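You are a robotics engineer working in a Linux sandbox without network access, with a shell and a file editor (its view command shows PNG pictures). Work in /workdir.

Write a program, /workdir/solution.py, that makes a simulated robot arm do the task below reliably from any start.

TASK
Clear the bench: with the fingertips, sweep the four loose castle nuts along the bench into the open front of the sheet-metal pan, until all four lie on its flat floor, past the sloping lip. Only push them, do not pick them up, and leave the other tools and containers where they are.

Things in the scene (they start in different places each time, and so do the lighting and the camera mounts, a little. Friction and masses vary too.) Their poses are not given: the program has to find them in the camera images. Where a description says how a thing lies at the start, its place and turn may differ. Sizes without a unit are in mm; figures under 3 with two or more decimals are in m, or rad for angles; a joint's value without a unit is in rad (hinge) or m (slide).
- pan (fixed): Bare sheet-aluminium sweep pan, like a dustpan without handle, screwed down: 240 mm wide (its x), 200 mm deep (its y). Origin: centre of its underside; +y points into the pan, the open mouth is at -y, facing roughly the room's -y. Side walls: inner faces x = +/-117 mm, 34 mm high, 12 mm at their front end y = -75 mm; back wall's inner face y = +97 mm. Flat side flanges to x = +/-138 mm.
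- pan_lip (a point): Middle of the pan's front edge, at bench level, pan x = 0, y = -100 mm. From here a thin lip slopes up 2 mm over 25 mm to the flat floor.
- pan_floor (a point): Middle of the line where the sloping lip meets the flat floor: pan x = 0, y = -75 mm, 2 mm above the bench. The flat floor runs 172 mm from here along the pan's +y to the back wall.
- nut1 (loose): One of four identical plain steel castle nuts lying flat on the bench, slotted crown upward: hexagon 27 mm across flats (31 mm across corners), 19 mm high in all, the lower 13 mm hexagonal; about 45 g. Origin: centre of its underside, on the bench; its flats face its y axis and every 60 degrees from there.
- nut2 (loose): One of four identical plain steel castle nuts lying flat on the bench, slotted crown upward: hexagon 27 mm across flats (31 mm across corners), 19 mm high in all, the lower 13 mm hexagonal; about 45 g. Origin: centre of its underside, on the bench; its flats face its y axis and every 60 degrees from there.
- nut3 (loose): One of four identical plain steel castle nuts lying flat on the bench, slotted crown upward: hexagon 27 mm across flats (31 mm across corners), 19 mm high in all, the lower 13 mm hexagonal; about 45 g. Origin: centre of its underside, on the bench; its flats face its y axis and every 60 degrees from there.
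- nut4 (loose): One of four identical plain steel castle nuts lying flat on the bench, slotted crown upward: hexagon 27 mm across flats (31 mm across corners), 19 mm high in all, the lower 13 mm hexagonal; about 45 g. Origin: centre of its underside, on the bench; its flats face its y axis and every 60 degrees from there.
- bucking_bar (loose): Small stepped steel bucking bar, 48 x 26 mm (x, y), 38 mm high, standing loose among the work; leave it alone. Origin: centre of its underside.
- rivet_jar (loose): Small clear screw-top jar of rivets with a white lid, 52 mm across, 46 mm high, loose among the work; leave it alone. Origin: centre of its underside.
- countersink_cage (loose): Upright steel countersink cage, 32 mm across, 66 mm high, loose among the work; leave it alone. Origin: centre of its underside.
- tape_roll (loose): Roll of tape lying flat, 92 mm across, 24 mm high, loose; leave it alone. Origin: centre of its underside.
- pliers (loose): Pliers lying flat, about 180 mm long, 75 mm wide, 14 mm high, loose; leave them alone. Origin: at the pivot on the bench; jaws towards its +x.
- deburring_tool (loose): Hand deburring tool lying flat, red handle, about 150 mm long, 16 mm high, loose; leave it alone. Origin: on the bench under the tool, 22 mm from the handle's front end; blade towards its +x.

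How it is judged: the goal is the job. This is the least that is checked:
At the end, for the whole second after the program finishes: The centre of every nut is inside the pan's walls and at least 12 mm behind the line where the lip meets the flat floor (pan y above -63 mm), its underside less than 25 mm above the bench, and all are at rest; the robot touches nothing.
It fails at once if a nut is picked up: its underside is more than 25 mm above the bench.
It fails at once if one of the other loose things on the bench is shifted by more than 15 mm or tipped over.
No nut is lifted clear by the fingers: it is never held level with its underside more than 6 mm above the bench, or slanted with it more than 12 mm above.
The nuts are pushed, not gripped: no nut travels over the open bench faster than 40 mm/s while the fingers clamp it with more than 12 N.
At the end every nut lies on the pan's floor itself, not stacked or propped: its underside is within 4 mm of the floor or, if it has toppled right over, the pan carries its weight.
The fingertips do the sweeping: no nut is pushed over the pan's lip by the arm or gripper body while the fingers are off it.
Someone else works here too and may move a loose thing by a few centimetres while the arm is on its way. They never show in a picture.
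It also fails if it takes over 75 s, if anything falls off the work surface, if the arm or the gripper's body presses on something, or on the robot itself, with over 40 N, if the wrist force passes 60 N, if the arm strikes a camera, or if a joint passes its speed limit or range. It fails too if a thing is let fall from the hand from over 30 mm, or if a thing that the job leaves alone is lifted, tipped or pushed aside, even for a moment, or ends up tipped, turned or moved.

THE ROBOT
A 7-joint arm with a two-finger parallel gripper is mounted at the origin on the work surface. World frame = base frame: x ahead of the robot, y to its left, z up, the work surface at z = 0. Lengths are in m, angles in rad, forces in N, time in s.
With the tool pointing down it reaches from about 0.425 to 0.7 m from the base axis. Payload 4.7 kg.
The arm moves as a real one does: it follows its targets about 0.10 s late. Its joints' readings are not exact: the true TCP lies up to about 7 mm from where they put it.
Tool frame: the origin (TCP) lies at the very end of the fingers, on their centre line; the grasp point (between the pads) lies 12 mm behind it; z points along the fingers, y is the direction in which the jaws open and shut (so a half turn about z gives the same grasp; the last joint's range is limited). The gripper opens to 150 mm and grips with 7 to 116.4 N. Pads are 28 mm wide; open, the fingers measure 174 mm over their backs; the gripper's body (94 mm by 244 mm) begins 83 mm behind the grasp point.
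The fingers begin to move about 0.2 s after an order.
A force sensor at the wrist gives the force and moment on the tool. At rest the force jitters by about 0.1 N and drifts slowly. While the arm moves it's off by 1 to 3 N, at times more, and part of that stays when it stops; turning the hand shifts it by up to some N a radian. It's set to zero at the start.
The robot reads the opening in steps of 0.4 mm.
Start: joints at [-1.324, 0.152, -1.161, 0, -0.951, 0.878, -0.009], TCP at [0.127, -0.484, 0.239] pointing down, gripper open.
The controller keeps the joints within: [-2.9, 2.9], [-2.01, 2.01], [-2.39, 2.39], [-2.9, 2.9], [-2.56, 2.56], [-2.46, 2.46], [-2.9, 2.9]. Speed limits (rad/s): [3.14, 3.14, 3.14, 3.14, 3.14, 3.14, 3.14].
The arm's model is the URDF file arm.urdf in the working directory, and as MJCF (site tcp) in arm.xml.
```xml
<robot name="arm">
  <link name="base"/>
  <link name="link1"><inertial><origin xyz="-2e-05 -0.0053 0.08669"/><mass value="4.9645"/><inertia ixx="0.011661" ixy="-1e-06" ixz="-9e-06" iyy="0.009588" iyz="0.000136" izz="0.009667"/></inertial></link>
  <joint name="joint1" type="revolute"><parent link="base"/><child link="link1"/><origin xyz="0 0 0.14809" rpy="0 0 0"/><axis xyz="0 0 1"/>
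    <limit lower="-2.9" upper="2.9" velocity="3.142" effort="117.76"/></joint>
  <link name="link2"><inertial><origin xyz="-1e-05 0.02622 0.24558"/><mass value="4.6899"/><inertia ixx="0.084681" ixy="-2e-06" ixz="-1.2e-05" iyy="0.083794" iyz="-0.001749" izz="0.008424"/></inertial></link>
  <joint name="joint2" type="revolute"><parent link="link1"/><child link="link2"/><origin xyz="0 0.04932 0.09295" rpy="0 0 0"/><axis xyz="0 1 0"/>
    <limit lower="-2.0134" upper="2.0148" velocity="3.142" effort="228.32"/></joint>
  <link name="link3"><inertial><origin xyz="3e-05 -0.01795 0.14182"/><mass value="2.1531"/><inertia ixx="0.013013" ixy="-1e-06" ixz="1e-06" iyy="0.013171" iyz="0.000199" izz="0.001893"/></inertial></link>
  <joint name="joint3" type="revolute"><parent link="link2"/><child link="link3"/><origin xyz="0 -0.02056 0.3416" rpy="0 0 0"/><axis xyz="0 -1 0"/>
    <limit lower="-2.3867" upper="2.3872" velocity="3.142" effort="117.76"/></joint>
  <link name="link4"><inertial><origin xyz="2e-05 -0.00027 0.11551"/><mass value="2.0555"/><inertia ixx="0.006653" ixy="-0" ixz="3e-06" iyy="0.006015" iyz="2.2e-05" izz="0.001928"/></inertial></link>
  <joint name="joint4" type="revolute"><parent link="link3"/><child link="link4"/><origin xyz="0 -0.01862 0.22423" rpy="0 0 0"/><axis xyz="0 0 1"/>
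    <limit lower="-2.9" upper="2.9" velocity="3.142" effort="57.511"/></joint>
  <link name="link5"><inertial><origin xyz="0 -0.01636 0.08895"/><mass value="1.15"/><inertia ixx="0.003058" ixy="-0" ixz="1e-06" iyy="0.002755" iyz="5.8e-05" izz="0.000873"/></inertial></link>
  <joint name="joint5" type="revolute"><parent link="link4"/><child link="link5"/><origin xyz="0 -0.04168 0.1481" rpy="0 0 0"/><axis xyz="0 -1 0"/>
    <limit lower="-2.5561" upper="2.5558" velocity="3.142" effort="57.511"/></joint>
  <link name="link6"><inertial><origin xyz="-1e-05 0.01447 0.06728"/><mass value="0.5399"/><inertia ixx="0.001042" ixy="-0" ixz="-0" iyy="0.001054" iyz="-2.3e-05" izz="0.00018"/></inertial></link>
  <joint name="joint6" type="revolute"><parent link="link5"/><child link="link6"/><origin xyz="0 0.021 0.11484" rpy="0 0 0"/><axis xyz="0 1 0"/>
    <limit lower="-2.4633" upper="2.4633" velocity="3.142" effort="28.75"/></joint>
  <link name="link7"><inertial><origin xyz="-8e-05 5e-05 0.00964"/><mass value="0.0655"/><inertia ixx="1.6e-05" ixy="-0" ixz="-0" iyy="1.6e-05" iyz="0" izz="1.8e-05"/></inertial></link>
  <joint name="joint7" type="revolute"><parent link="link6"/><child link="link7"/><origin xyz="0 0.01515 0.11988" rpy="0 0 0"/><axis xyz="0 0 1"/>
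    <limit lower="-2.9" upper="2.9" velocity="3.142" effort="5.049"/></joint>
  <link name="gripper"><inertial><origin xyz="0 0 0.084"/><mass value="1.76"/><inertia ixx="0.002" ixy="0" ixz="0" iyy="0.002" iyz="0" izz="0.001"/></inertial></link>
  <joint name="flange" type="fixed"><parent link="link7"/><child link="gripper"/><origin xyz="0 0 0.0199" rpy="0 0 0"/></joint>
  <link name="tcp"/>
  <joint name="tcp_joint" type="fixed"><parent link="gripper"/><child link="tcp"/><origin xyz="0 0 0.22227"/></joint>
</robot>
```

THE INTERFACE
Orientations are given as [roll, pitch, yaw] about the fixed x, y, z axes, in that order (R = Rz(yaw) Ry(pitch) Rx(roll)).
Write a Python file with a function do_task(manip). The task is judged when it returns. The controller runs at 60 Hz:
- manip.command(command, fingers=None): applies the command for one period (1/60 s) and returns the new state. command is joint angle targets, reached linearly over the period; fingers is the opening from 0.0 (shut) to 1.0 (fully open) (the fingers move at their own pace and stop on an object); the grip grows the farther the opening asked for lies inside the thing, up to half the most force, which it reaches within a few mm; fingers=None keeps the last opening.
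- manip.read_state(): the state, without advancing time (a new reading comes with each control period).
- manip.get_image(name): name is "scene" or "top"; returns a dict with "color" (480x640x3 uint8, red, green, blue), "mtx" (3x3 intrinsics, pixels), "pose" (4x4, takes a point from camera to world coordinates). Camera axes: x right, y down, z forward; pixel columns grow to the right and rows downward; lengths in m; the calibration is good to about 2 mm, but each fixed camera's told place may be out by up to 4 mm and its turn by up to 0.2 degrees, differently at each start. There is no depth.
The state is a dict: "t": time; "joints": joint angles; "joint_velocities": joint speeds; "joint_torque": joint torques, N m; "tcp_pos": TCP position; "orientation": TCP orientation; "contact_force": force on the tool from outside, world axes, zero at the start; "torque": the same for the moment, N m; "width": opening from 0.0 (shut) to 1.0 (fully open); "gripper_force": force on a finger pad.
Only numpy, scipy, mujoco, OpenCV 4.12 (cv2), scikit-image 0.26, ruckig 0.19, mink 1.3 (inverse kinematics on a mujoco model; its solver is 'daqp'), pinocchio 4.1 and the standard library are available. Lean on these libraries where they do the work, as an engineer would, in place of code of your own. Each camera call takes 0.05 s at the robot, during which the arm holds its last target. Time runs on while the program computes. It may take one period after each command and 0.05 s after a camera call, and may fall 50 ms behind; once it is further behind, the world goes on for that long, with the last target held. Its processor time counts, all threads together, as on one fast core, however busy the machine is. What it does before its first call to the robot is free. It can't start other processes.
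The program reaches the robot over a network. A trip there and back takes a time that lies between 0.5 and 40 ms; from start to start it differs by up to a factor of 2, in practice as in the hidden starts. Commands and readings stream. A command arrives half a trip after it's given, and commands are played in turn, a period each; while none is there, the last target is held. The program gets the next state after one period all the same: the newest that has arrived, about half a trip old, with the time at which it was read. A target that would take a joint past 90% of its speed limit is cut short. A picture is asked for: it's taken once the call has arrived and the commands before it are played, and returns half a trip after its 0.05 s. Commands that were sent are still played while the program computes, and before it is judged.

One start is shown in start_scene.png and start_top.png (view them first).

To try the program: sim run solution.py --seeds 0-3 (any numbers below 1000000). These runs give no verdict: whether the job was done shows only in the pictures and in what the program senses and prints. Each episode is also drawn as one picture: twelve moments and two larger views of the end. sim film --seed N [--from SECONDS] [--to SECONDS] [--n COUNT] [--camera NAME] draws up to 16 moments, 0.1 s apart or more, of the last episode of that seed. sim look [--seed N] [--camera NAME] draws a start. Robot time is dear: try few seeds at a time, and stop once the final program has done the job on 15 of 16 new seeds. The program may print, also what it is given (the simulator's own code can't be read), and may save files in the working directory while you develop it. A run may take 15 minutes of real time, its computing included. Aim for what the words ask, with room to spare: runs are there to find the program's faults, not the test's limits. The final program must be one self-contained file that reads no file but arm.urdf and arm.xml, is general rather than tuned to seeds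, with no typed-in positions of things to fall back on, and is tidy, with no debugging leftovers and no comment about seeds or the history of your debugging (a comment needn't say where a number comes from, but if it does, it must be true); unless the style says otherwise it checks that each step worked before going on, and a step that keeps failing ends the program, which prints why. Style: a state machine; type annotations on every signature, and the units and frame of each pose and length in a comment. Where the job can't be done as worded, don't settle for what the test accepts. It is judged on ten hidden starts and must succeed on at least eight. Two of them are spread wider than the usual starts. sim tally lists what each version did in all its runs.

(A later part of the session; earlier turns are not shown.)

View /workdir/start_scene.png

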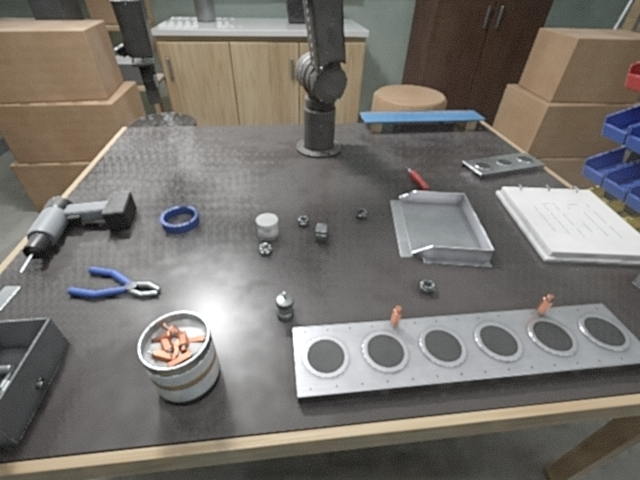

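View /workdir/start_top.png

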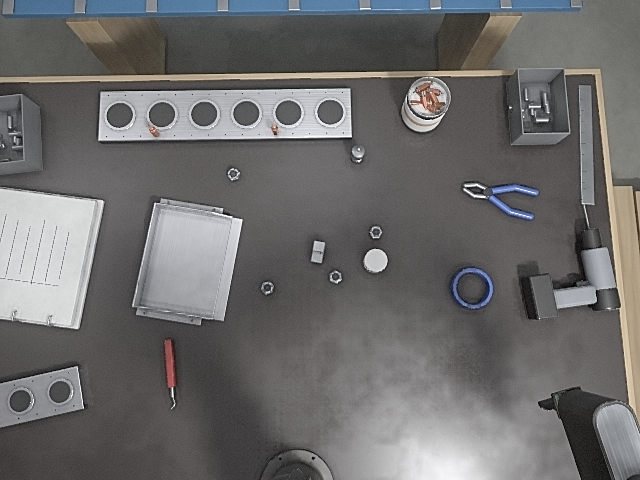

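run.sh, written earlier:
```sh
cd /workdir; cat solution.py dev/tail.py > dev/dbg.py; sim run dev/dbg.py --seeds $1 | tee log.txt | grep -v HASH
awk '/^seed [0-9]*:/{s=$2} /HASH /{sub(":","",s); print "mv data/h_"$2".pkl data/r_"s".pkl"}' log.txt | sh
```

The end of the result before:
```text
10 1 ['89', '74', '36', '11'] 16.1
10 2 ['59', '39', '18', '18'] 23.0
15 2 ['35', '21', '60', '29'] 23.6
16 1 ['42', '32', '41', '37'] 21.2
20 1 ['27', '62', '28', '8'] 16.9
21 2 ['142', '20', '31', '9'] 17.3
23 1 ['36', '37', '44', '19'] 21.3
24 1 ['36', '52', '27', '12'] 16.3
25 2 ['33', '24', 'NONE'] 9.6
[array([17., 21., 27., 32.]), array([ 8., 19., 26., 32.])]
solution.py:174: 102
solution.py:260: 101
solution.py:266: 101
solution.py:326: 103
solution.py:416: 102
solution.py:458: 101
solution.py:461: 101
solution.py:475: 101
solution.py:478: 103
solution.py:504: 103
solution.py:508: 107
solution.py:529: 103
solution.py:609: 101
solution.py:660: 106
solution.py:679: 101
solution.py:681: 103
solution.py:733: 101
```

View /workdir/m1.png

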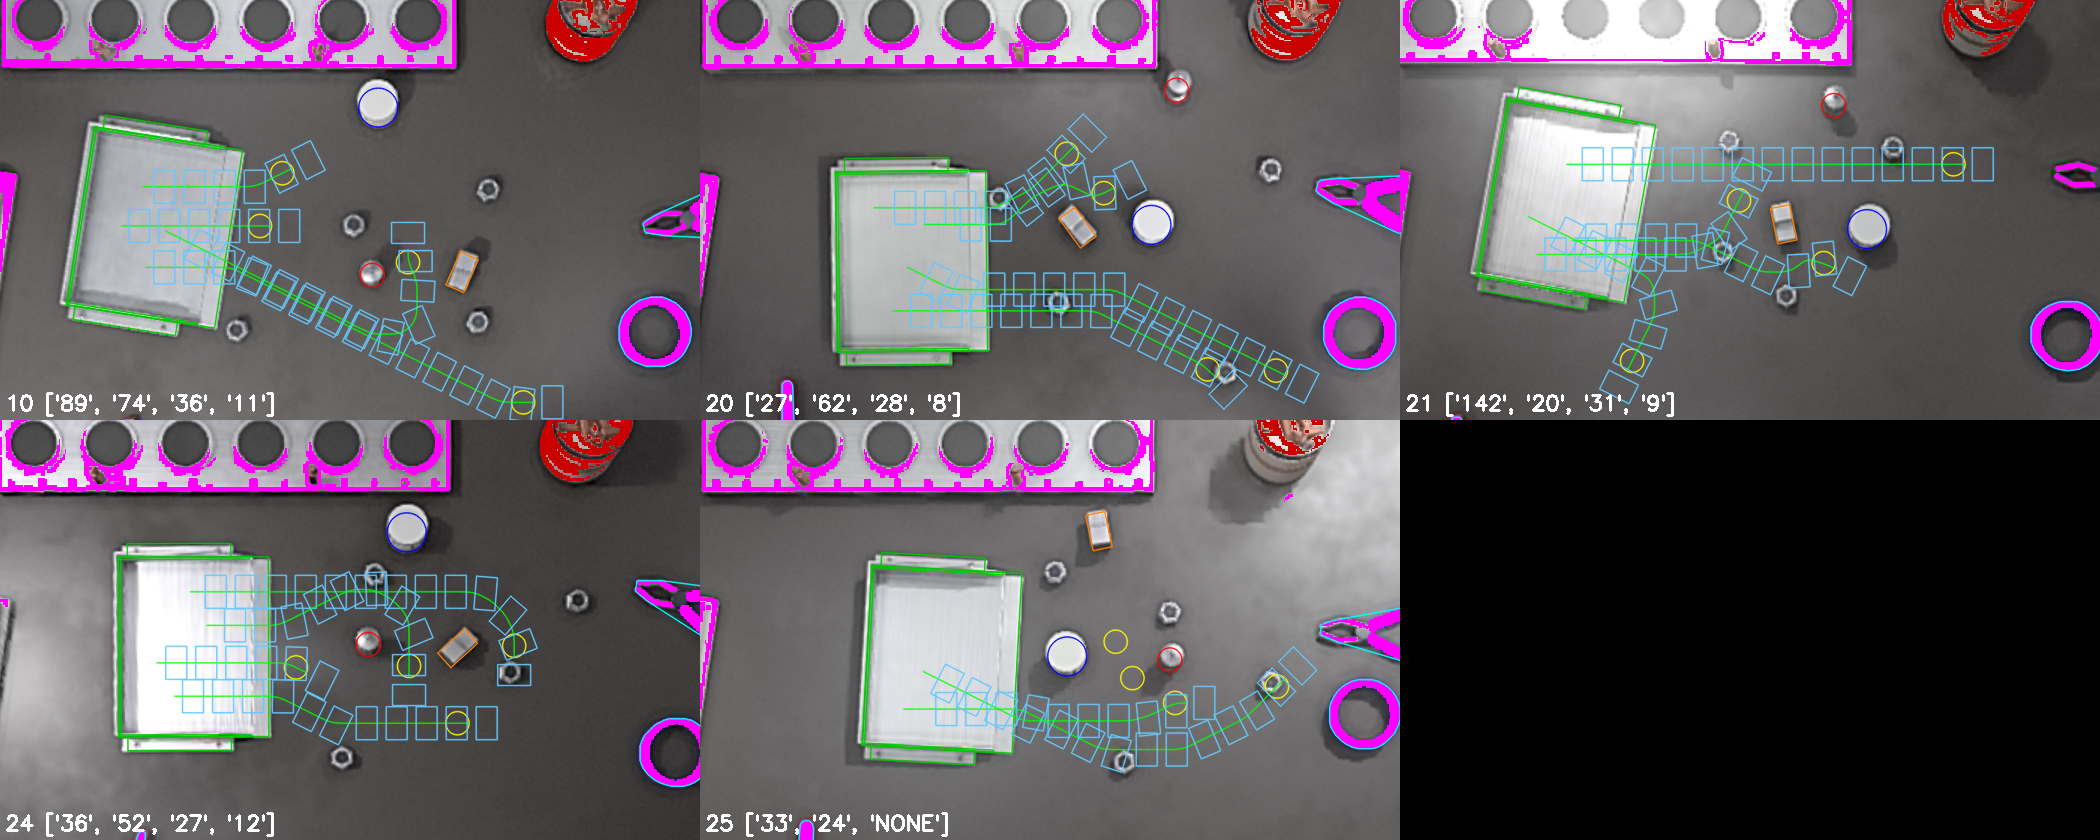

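```bash
cd /workdir; for s in 10 17-18 25; do sh dev/run.sh $s | grep -v -e "nuts lie" -e drawn; done; python3 dev/audit.py 10 17 18 25
```

View /workdir/m1.png

```bash
cd /workdir; sed -n '1,85p;575,900p' solution.py; awk 'length>100{print FNR": "$0}' solution.py
```

```text
seed 10: ran (51.81 s, 2.88 s of it while the program computed)
  peaks (forces smoothed over 0.04 s; joint_speed as a share of its limit): {'wrist_N': 13.71, 'joint_speed': 0.74}
  printed:
    [  8.6 s] offset [-2.8 -5.  -1.1]
1 run
seed 17: ran (51.64 s, 2.83 s of it while the program computed)
  peaks (forces smoothed over 0.04 s; joint_speed as a share of its limit): {'wrist_N': 15.2, 'joint_speed': 0.72}
  printed:
    [  7.9 s] offset [  2.2 -10.5  -1. ]
seed 18: ran (33.37 s, 4.22 s of it while the program computed)
  peaks (forces smoothed over 0.04 s; joint_speed as a share of its limit): {'wrist_N': 12.53, 'joint_speed': 0.73}; upsets: ['nut1 was moved 35 mm at 1.9 s']
  printed:
    [  8.5 s] offset [-1.7 -7.  -1.3]
    [ 12.8 s] APPROACH: a nut has been moved
    [ 16.7 s] APPROACH: a nut has been moved
    [ 20.5 s] APPROACH: a nut has been moved
    [ 24.3 s] APPROACH: a nut has been moved
    [ 28.1 s] APPROACH: a nut has been moved
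    [ 32.0 s] APPROACH: a nut has been moved; giving up
2 run
seed 25: ran (51.4 s, 2.75 s of it while the program computed)
  peaks (forces smoothed over 0.04 s; joint_speed as a share of its limit): {'wrist_N': 13.83, 'joint_speed': 0.72}
  printed:
    [  8.4 s] offset [ 1.5 -5.1 -1. ]
1 run
10 land[1. 1.] clr 125/133 z 3 F 4 g 0.2 | land[-0. -1.] clr 24/39 z 4 F 3 g 0.2 | land[-1. -2.] clr 58/67 z 4 F 3 g 0.1 | land[1. 0.] clr 19/28 z 3 F 5 g 0.1
    moved [0.0, 0.1, 0.0] final [[-31, 48], [75, 2], [19, 24], [-70, -16]] minlike 0.67 T 49.9
17 land[-1. -1.] clr 58/73 z 3 F 4 g 0.2 | land[-0. -2.] clr 24/33 z 4 F 4 g 0.1 | land[-2. -2.] clr 14/26 z 1 F 4 g 0.3 | land[-1. -1.] clr 20/30 z 4 F 4 g 0.2
    moved [0.0, 0.1, 0.0] final [[-63, 45], [71, 29], [-34, -16], [24, 3]] minlike 0.79 T 49.8
18 
    moved [0.1, 0.0, 0.0] final [[170, -399], [61, -363], [-25, -338], [103, -252]] minlike 0.37 T 32.0
25 land[-1. -1.] clr 33/48 z 4 F 3 g 0.2 | land[ 1. -1.] clr 19/42 z 3 F 3 g 0.3 | land[-1. -3.] clr 22/32 z 4 F 3 g 0.4 | land[-1. -3.] clr 26/36 z 4 F 4 g 0.3
    moved [0.0, 0.0, 0.0] final [[-72, 45], [17, 3], [68, 28], [-69, -18]] minlike 0.92 T 49.5
```

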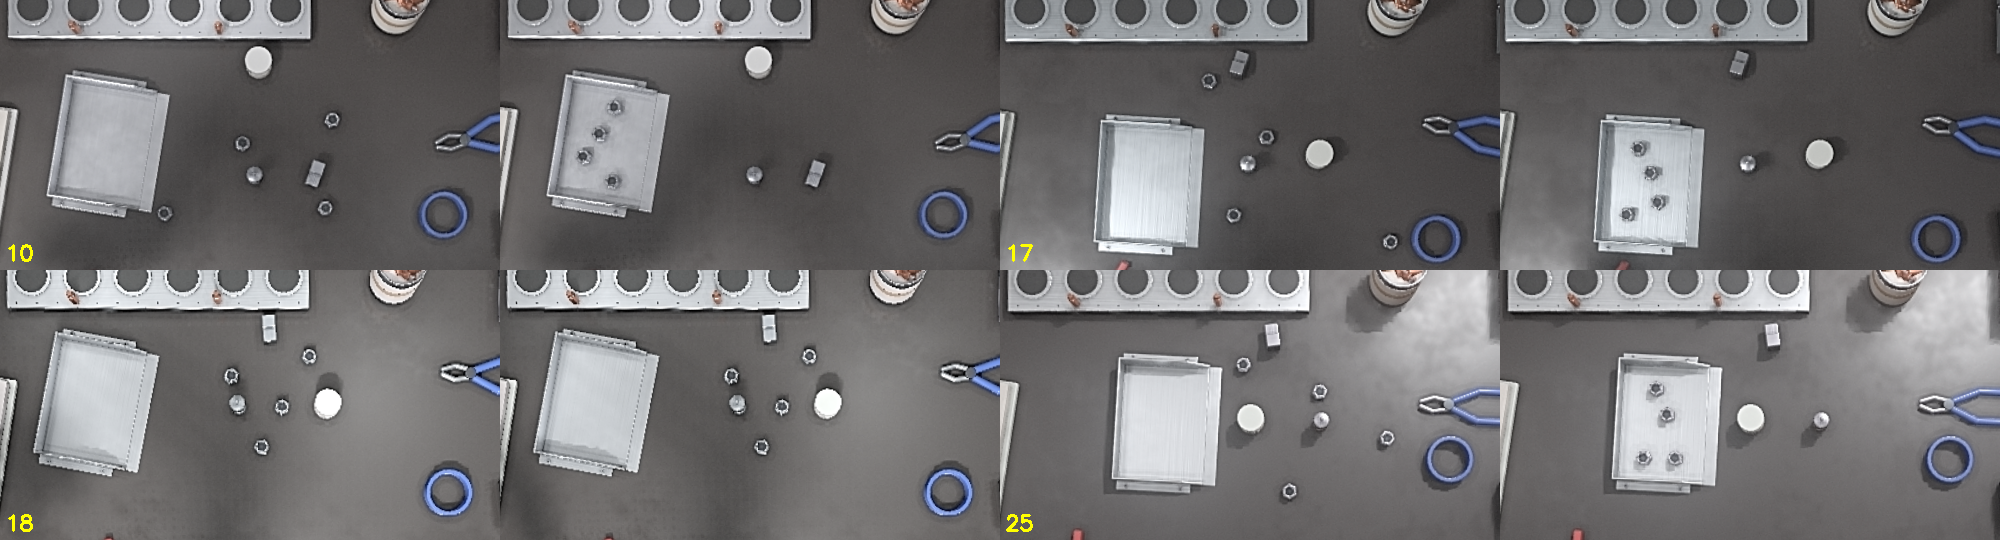

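```text
"""Sweep four castle nuts into the pan with the fingertips.

The jaws are held a little less than a nut's width apart, so that the fingers' edges form a fork
in which the nut centres itself while it is pushed. The arm first feels the pan's floor and two of
its walls, to learn how the top camera's map lies against its own joint readings. Then, for each
nut, it maps the bench, plans a curve round the other things and pushes the nut along it.

Units are m, rad, s and N. Frames:
  world  the robot's base frame, as its joint readings give it
  map    the world frame as the top camera gives it, some mm off; Sweeper.offset links the two
  pan    origin at the centre of the pan's underside, +y into the pan
  fork   origin at the pushed nut's centre, +x the way it is pushed
"""
from __future__ import annotations

import enum
from dataclasses import dataclass
from typing import Any, Callable, Iterator

import cv2
import mink
import mujoco
import numpy as np
import ruckig
from scipy import ndimage, optimize, sparse
from scipy.sparse import csgraph

Array = np.ndarray
Picture = dict[str, Array]  # "color", "mtx" and "pose", as from manip.get_image

PERIOD = 1 / 60  # s
TIME_LIMIT, SWEEP_OVERHEAD = 75.0, 6.5  # s; the second is for getting to a nut and away again
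MAX_SETBACKS = 5

# Things: lengths in m.
NUT_COUNT = 4
NUT_RADIUS = 0.0155  # to the corners
NUT_HEIGHT = 0.019
PAN_HALF_WIDTH, PAN_HALF_DEPTH, PAN_WALL_HEIGHT = 0.120, 0.100, 0.034  # outside
PAN_INNER_X, PAN_FLANGE_X = 0.117, 0.138  # pan x
PAN_FLOOR_Y, PAN_BACK_Y, PAN_FLANGE_Y = -0.075, 0.097, (-0.050, 0.088)  # pan y
PAN_FLOOR_Z = 0.002  # above the bench
HOME_Y = -0.050  # pan y, a nut beyond this counts as swept in
FIRST_GOAL_Y, GOAL_STEP = 0.045, 0.021  # pan y of the first nut; each later one stops shorter

# Hand: lengths in m.
JAW_STROKE = 0.150
FORK_GAP = 0.020
FORK_LEAD = 0.024  # from the TCP forward to the centre of a nut seated in the fork
FORK_HALF_LENGTH, FORK_HALF_WIDTH = 0.014, FORK_GAP / 2 + 0.012  # at the tips
FINGER_FLARE, FLARE_Z = 0.008, (0.033, 0.057)  # their backs slope out by this, over these heights
BODY_HALF_LENGTH, BODY_HALF_WIDTH, BODY_Z = 0.047, 0.122, (0.095, 0.225)  # z above the TCP
RUN_UP = 0.015  # the fork comes down this far short of the nut
SWEEP_Z = 0.007  # fingertips above the bench
START_LIFT = 0.003  # more at first, as the arm dips when it sets off
STANDOFF = 0.020  # feeling for a surface starts this far from where the map has it
TRAVEL_Z = 0.105  # world z of the TCP between sweeps
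PARK = np.array([0.21, 0.37, 0.15])  # world, TCP where the arm is out of both cameras' way
REACH = (0.37, 0.75)  # TCP's distance from the base axis while sweeping
MAX_SPIN = 2.8  # rad, last joint

# Motion.
SWEEP_SPEED, GENTLE_SPEED, TOUCH_SPEED = 0.12, 0.06, 0.022  # m/s
TURN_RATE = 1.5  # rad/s
TOUCH_FORCE, BLOCKED_FORCE = 3.5, 16.0  # N

# Bench raster: rows run along map +x, columns along map +y.
CELL = 0.002  # m
CORNER = np.array([0.27, -0.56])  # map, m, centre of cell (0, 0)
SHAPE = (320, 540)
CELL_CENTRES = CORNER + CELL * np.moveaxis(np.indices(SHAPE), 0, -1)  # map, m

# Planning lattice.
STRIDE = 3  # raster cells from node to node
STEPS = np.array([(1, 0), (2, 1), (1, 1), (1, 2), (0, 1), (-1, 2), (-1, 1), (-2, 1), (-1, 0),
                  (-2, -1), (-1, -1), (-1, -2), (0, -1), (1, -2), (1, -1), (2, -1)])  # nodes
HEADINGS = np.arctan2(STEPS[:, 1], STEPS[:, 0])  # map, rad
MIN_CLEARANCE, AMPLE_CLEARANCE = 0.004, 0.030  # m
BERTH = 0.006  # m more room for what must be left alone than for the pan and other nuts
TURN_COST, CRAB_COST = 0.012, 0.05  # m of path that a change of heading or a crabwise step is worth
CRAB_RANGE = 0.04  # m from the nut's start, within which it may be pushed crabwise


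class Setback(Exception):
    """A step did not work; the message says why."""
    gentle = (on_lip(pan.from_map(sweep.path[1:])) | (covered < RUN_UP + 0.015)
              | (covered > covered[-1] - 0.025))
    times = np.maximum(lengths / np.where(gentle, GENTLE_SPEED, SWEEP_SPEED),
                       np.abs(np.diff(sweep.headings)) / TURN_RATE)
    return np.r_[0, np.cumsum(ndimage.gaussian_filter1d(times, 7, mode="nearest"))]


# ---------------------------------------------------------------- arm

def profile(start: Array, goal: Array, speed: Array, acceleration: Array) -> Iterator[Array]:
    """A jerk-limited straight move from rest to rest, one point per control period."""
    request, trajectory = ruckig.InputParameter(len(start)), ruckig.Trajectory(len(start))
    request.current_position, request.target_position = list(start), list(goal)
    request.max_velocity, request.max_acceleration = list(speed), list(acceleration)
    request.max_jerk = list(8 * acceleration)
    request.synchronization = ruckig.Synchronization.Phase
    ruckig.Ruckig(len(start)).calculate(request, trajectory)
    for time in np.arange(PERIOD, trajectory.duration + PERIOD, PERIOD):
        yield np.array(trajectory.at_time(min(time, trajectory.duration))[0])


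class Arm:
    """The arm with its tool pointing down.

    A pose is the TCP's world x, y, z (m) and the spin (rad), which is the last joint's angle.
    """

    def __init__(self, manip: Any) -> None:
        model = mujoco.MjModel.from_xml_path("arm.xml")
        self.manip = manip
        self.state = manip.read_state()
        joints = np.array(self.state["joints"])
        self.configuration = mink.Configuration(model, joints)
        self.tool = mink.FrameTask("tcp", "site", position_cost=1.0, orientation_cost=0.5)
        self.posture = mink.PostureTask(model, cost=3e-3 * np.array([0, 1, 1, 1, 1, 1, 0]), gain=0.1)
        self.posture.set_target(joints)
        self.limits = [mink.ConfigurationLimit(model)]
        self.pose = np.r_[self.state["tcp_pos"], joints[6]]  # the last one asked for

    def command(self, pose: Array) -> None:
        """Ask for `pose` for one period, with the jaws set as a fork."""
        yaw = np.arctan2(pose[1], pose[0]) + np.pi - pose[3]
        rotation = mink.SO3.from_rpy_radians(np.pi, 0.0, yaw)
        self.tool.set_target(mink.SE3.from_rotation_and_translation(rotation, pose[:3]))
        for _ in range(2):
            velocity = mink.solve_ik(self.configuration, [self.tool, self.posture], PERIOD, "daqp",
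                                     damping=1e-6, limits=self.limits)
            self.configuration.integrate_inplace(velocity, PERIOD)
        self.pose = pose
        self.state = self.manip.command(self.configuration.q, FORK_GAP / JAW_STROKE)

    def follow(self, poses: Iterator[Array], force_limit: float = np.inf) -> bool:
        """Go through `poses`. Stops and returns False if the force changes by `force_limit` (N)."""
        resting = np.array(self.state["contact_force"])
        for pose in poses:
            self.command(pose)
            if np.linalg.norm(self.state["contact_force"] - resting) > force_limit:
                self.command(np.r_[self.state["tcp_pos"], pose[3]])
                return False
        return True

    def move(self, pose: Array, speed: float = 0.6, force_limit: float = np.inf) -> bool:
        """Go to `pose`, swinging round the base, at about `speed` (m/s); see `follow`."""
        start, goal = (np.array([np.arctan2(p[1], p[0]), np.hypot(p[0], p[1]), p[2], p[3]])
                       for p in (self.pose, pose))
        points = profile(start, goal, np.array([2.4 * speed, 0.6 * speed, 0.6 * speed, 2.2]),
                         np.array([3.5, 1.2, 1.5, 7.0]))
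        return self.follow((np.r_[r * unit(bearing), z, spin] for bearing, r, z, spin in points),
                           force_limit)

    def move_to_height(self, z: float, speed: float = 0.6, force_limit: float = np.inf) -> bool:
        """Go straight up or down to world `z` (m); see `move`."""
        return self.move(np.r_[self.pose[:2], z, self.pose[3]], speed, force_limit)

    def feel(self, direction: Array) -> Array:
        """Creep along the unit vector `direction` (world) until something resists, then go back.

        Returns where the TCP was (world, m) when the touch began.
        """
        start, resting = self.pose, np.array(self.state["contact_force"])
        touches = []
        while len(touches) < 4:
            if np.linalg.norm(self.pose - start) > 2 * STANDOFF:
                self.move(start)
                raise Setback("nothing was felt where the pan should be")
            self.command(self.pose if touches else self.pose + np.r_[TOUCH_SPEED * PERIOD * direction, 0])
            resisted = (resting - self.state["contact_force"]) @ direction > TOUCH_FORCE
            touches = [*touches, np.array(self.state["tcp_pos"])] if resisted else []
        self.move(start)
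        self.settle(0.003)
        return touches[0]

    def settle(self, tolerance: float) -> None:
        """Hold until the TCP is within `tolerance` (m) of the pose asked for."""
        for _ in range(round(1.5 / PERIOD)):
            self.command(self.pose)
            if np.linalg.norm(self.state["tcp_pos"] - self.pose[:3]) < tolerance:
                return
        raise Setback("the arm did not reach its target")

    def solids(self) -> list[Array]:
        """Corners (world, m) of boxes round the fingers, the gripper's body and the wrist."""
        x, y, z = self.state["tcp_pos"]
        boxes = [(FORK_HALF_LENGTH, FORK_HALF_WIDTH + FINGER_FLARE, 0.0, BODY_Z[0]),
                 (BODY_HALF_LENGTH + 0.015, BODY_HALF_WIDTH, *BODY_Z), (0.05, 0.05, BODY_Z[1], 0.33)]
        margin = 0.012  # m, for the errors of arm and camera
        return [prism(turned(rectangle(a + margin, b + margin), self.state["orientation"][2]) + (x, y),
                      z + bottom - margin, z + top) for a, b, bottom, top in boxes]

    def picture(self, camera: str, frames: int = 1) -> Picture:
        """The mean of `frames` pictures."""
        shots = [self.manip.get_image(camera) for _ in range(frames)]
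        return {"mtx": np.array(shots[0]["mtx"]), "pose": np.array(shots[0]["pose"]),
                "color": np.mean([shot["color"] for shot in shots], axis=0, dtype=np.float32)}


# ---------------------------------------------------------------- task

class State(enum.Enum):
    LOOK = enum.auto()
    CALIBRATE = enum.auto()
    PLAN = enum.auto()
    APPROACH = enum.auto()
    LOWER = enum.auto()
    SWEEP = enum.auto()
    WITHDRAW = enum.auto()
    DONE = enum.auto()
    FAILED = enum.auto()


class Sweeper:
    """LOOK, CALIBRATE, WITHDRAW; then for each nut LOOK, PLAN, APPROACH, LOWER, SWEEP, WITHDRAW.

    A setback in any state leads to WITHDRAW and a fresh look.
    """

    def __init__(self, manip: Any) -> None:
        self.arm = Arm(manip)
        self.pan: Pan | None = None
        self.bench: Bench | None = None
        self.sweep: Sweep | None = None
        self.first: Picture | None = None  # the top camera's view while the pan was empty
        self.reference: Picture | None = None  # the scene camera's view at the last look
        self.offset: Array | None = None  # m, added to a map place (3-D) to get the world place
        self.expected = 0  # how many nuts should be in the pan at the next look
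        self.heading: float | None = None  # map, rad, of the fork while it is behind a nut
        self.setbacks = 0

    def run(self) -> None:
        steps: dict[State, Callable[[], State]] = {
            State.LOOK: self.look, State.CALIBRATE: self.calibrate, State.PLAN: self.plan,
            State.APPROACH: self.approach, State.LOWER: self.lower, State.SWEEP: self.push,
            State.WITHDRAW: self.withdraw}
        state = State.LOOK
        while state in steps:
            try:
                state = steps[state]()
            except Setback as setback:
                state = State.WITHDRAW if self.tolerate(f"{state.name}: {setback}") else State.FAILED
        self.rise()

    def tolerate(self, reason: str) -> bool:
        """Count and report a setback; False once there have been too many to go on."""
        self.setbacks += 1
        self.say(reason if self.setbacks <= MAX_SETBACKS else f"{reason}; giving up")
        return self.setbacks <= MAX_SETBACKS

    def say(self, message: str) -> None:
        print(f"[{self.arm.state['t']:5.1f} s] {message}")

    def look(self) -> State:
        """Map the bench, and check what the last sweep achieved."""
        top = self.arm.picture("top", frames=2)
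        self.reference = self.arm.picture("scene")
        if self.pan is None:
            self.pan, self.first = find_pan(top), top
        not_nuts = self.bench.others + self.bench.tools if self.bench else []
        self.bench = survey(top, self.first, self.pan, not_nuts)
        expected, self.expected = self.expected, self.bench.swept()
        self.say(f"{self.bench.swept()} of {NUT_COUNT} nuts lie on the pan's floor")
        if self.bench.swept() == NUT_COUNT:
            return State.DONE
        if not self.bench.loose_nuts():
            raise Setback("the missing nuts cannot be seen")
        if self.bench.swept() < expected and not self.tolerate("the nut did not arrive in the pan"):
            return State.FAILED
        return State.CALIBRATE if self.offset is None else State.PLAN

    def calibrate(self) -> State:
        """Touch the pan's floor, back wall and near side wall, and compare with the map."""
        reach = np.array([PAN_INNER_X - FORK_HALF_WIDTH, PAN_BACK_Y - FORK_HALF_LENGTH])  # pan, m
        place = self.pan.to_map((reach - STANDOFF) * (-1, 1))  # map, m
        spin = np.arctan2(place[1], place[0]) - self.pan.yaw + np.pi / 2
        self.arm.move(np.r_[place, TRAVEL_Z, spin])
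        self.arm.settle(0.004)
        self.descend(PAN_FLOOR_Z + 0.7 * STANDOFF)
        offset = np.r_[0, 0, self.arm.feel(np.array([0, 0, -1.0]))[2] - PAN_FLOOR_Z]
        for angle in (np.pi / 2, np.pi):
            direction = np.r_[unit(self.pan.yaw + angle), 0]
            gap = (self.arm.feel(direction) - np.r_[place, 0]) @ direction
            offset += (gap - STANDOFF) * direction
        if np.linalg.norm(offset) > STANDOFF:
            raise Setback("the pan was not felt where it was seen")
        self.offset = offset
        return State.WITHDRAW

    def plan(self) -> State:
        """Choose the nut that is easiest to sweep."""
        sweeps = [plan_sweep(self.bench, nut) for nut in self.bench.loose_nuts()]
        sweeps = [sweep for sweep in sweeps if sweep and np.abs(sweep.spins()).max() < MAX_SPIN]
        if not sweeps:
            raise Setback("no nut has a clear way to the pan")
        self.sweep = min(sweeps, key=lambda sweep: sweep.cost)
        if self.arm.state["t"] + timetable(self.sweep, self.pan)[-1] + SWEEP_OVERHEAD > TIME_LIMIT:
            self.say("no time is left for another sweep; giving up")
            return State.FAILED
        return State.APPROACH

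    def check_undisturbed(self) -> None:
        """Make sure that nothing near the sweep has been moved since the last look."""
        now, hand = self.arm.picture("scene"), self.arm.solids()
        for thing in self.bench.loose_nuts() + self.bench.others + self.bench.tools:
            gap = np.linalg.norm(thing.footprint[:, None] - self.sweep.tcp_path(), axis=2).min()
            if gap < 0.09 and likeness(self.reference, now, thing, hand) < SAME_LOOK:
                raise Setback(f"a {thing.name} has been moved")

    def approach(self) -> State:
        """Hover over the start of the sweep."""
        place = self.sweep.tcp_path()[0] + self.offset[:2]  # world, m
        self.arm.move(np.r_[place, TRAVEL_Z, self.sweep.spins()[0]])
        self.arm.settle(0.004)
        if abs(self.arm.state["width"] * JAW_STROKE - FORK_GAP) > 0.002:
            raise Setback("the jaws did not close to a fork")
        self.check_undisturbed()
        return State.LOWER

    def descend(self, z: float) -> None:
        """Go straight down to world `z` (m) without meeting anything."""
        if not self.arm.move_to_height(z, 0.3, BLOCKED_FORCE):
            raise Setback("the fingers came down on something")
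        self.arm.settle(0.002)

    def lower(self) -> State:
        """Bring the fingertips down behind the nut."""
        self.descend(self.offset[2] + SWEEP_Z + START_LIFT)
        self.check_undisturbed()
        return State.SWEEP

    def push(self) -> State:
        """Push the nut along the planned curve."""
        sweep = self.sweep
        times = timetable(sweep, self.pan)
        heights = SWEEP_Z + np.interp(times, (0.2, 0.6), (START_LIFT, 0.0))  # map, m
        poses = np.c_[np.c_[sweep.tcp_path(), heights] + self.offset, sweep.spins()]  # world

        def stream() -> Iterator[Array]:
            for (time,) in profile(times[:1], times[-1:], np.array([1.0]), np.array([2.5])):
                self.heading = float(np.interp(time, times, sweep.headings))
                yield np.array([np.interp(time, times, axis) for axis in poses.T])

        if not self.arm.follow(stream(), BLOCKED_FORCE):
            raise Setback("the sweep was blocked")
        self.arm.settle(0.0015)
        self.expected += 1
        return State.WITHDRAW

    def rise(self) -> None:
        """Back the fork off the nut, so that it cannot lift it, and go up to travelling height."""
        if self.heading is not None:
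            self.arm.move(self.arm.pose - np.r_[0.008 * unit(self.heading), 0, 0])
            self.heading = None
        self.arm.move_to_height(max(TRAVEL_Z, self.arm.pose[2]))

    def withdraw(self) -> State:
        """Stand aside for the cameras."""
        self.rise()
        self.arm.move(np.r_[PARK, np.clip(self.arm.pose[3], -1.0, 1.0)])
        self.arm.settle(0.03)
        return State.LOOK


def do_task(manip: Any) -> None:
    cv2.setNumThreads(1)
    Sweeper(manip).run()
174:             boxes.append(((side * PAN_INNER_X, side * PAN_HALF_WIDTH), (PAN_FLOOR_Y, PAN_HALF_DEPTH)))
260:     """Raster at height `z` (m) of vectors towards the lighter side, near length 1 on clear edges."""
266:     """Score, for every cell as the origin, of edge `points` (m) that are lighter along `normals`."""
326:     return Thing(outline.name, centre, polygon + centre, outline.height) if best > GOOD_MATCH else None
416:     """Correlation of the thing's edges in two pictures; 1 if the `hand` (solids, map, m) hides it."""
458:     for footprint in bench.pan.rim() + [other.footprint for other in bench.nuts if other is not nut]:
461:         flare = FINGER_FLARE * np.clip((thing.height - SWEEP_Z - FLARE_Z[0]) / np.ptp(FLARE_Z), 0, 1)
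475:             & (local[..., 1] > -PAN_HALF_DEPTH - NUT_RADIUS - 0.005) & (local[..., 1] < PAN_FLOOR_Y))
478: def node_costs(bench: Bench, nut: Thing, places: Array, start: tuple[int, int]) -> tuple[Array, Array]:
504:         entries.append(0.04 * (1 + crowding(least(room, FINGER_POINTS - (RUN_UP, 0), heading)[start])))
508: def lattice_graph(rates: Array, entries: Array, start: tuple[int, int]) -> tuple[sparse.csr_matrix, Array]:
529:     return sparse.csr_matrix((costs[usable], (tails[usable], heads[usable])), (source + 1,) * 2), nodes
609:         self.posture = mink.PostureTask(model, cost=3e-3 * np.array([0, 1, 1, 1, 1, 1, 0]), gain=0.1)
660:             self.command(self.pose if touches else self.pose + np.r_[TOUCH_SPEED * PERIOD * direction, 0])
679:                  (BODY_HALF_LENGTH + 0.015, BODY_HALF_WIDTH, *BODY_Z), (0.05, 0.05, BODY_Z[1], 0.33)]
681:         return [prism(turned(rectangle(a + margin, b + margin), self.state["orientation"][2]) + (x, y),
733:                 state = State.WITHDRAW if self.tolerate(f"{state.name}: {setback}") else State.FAILED
```

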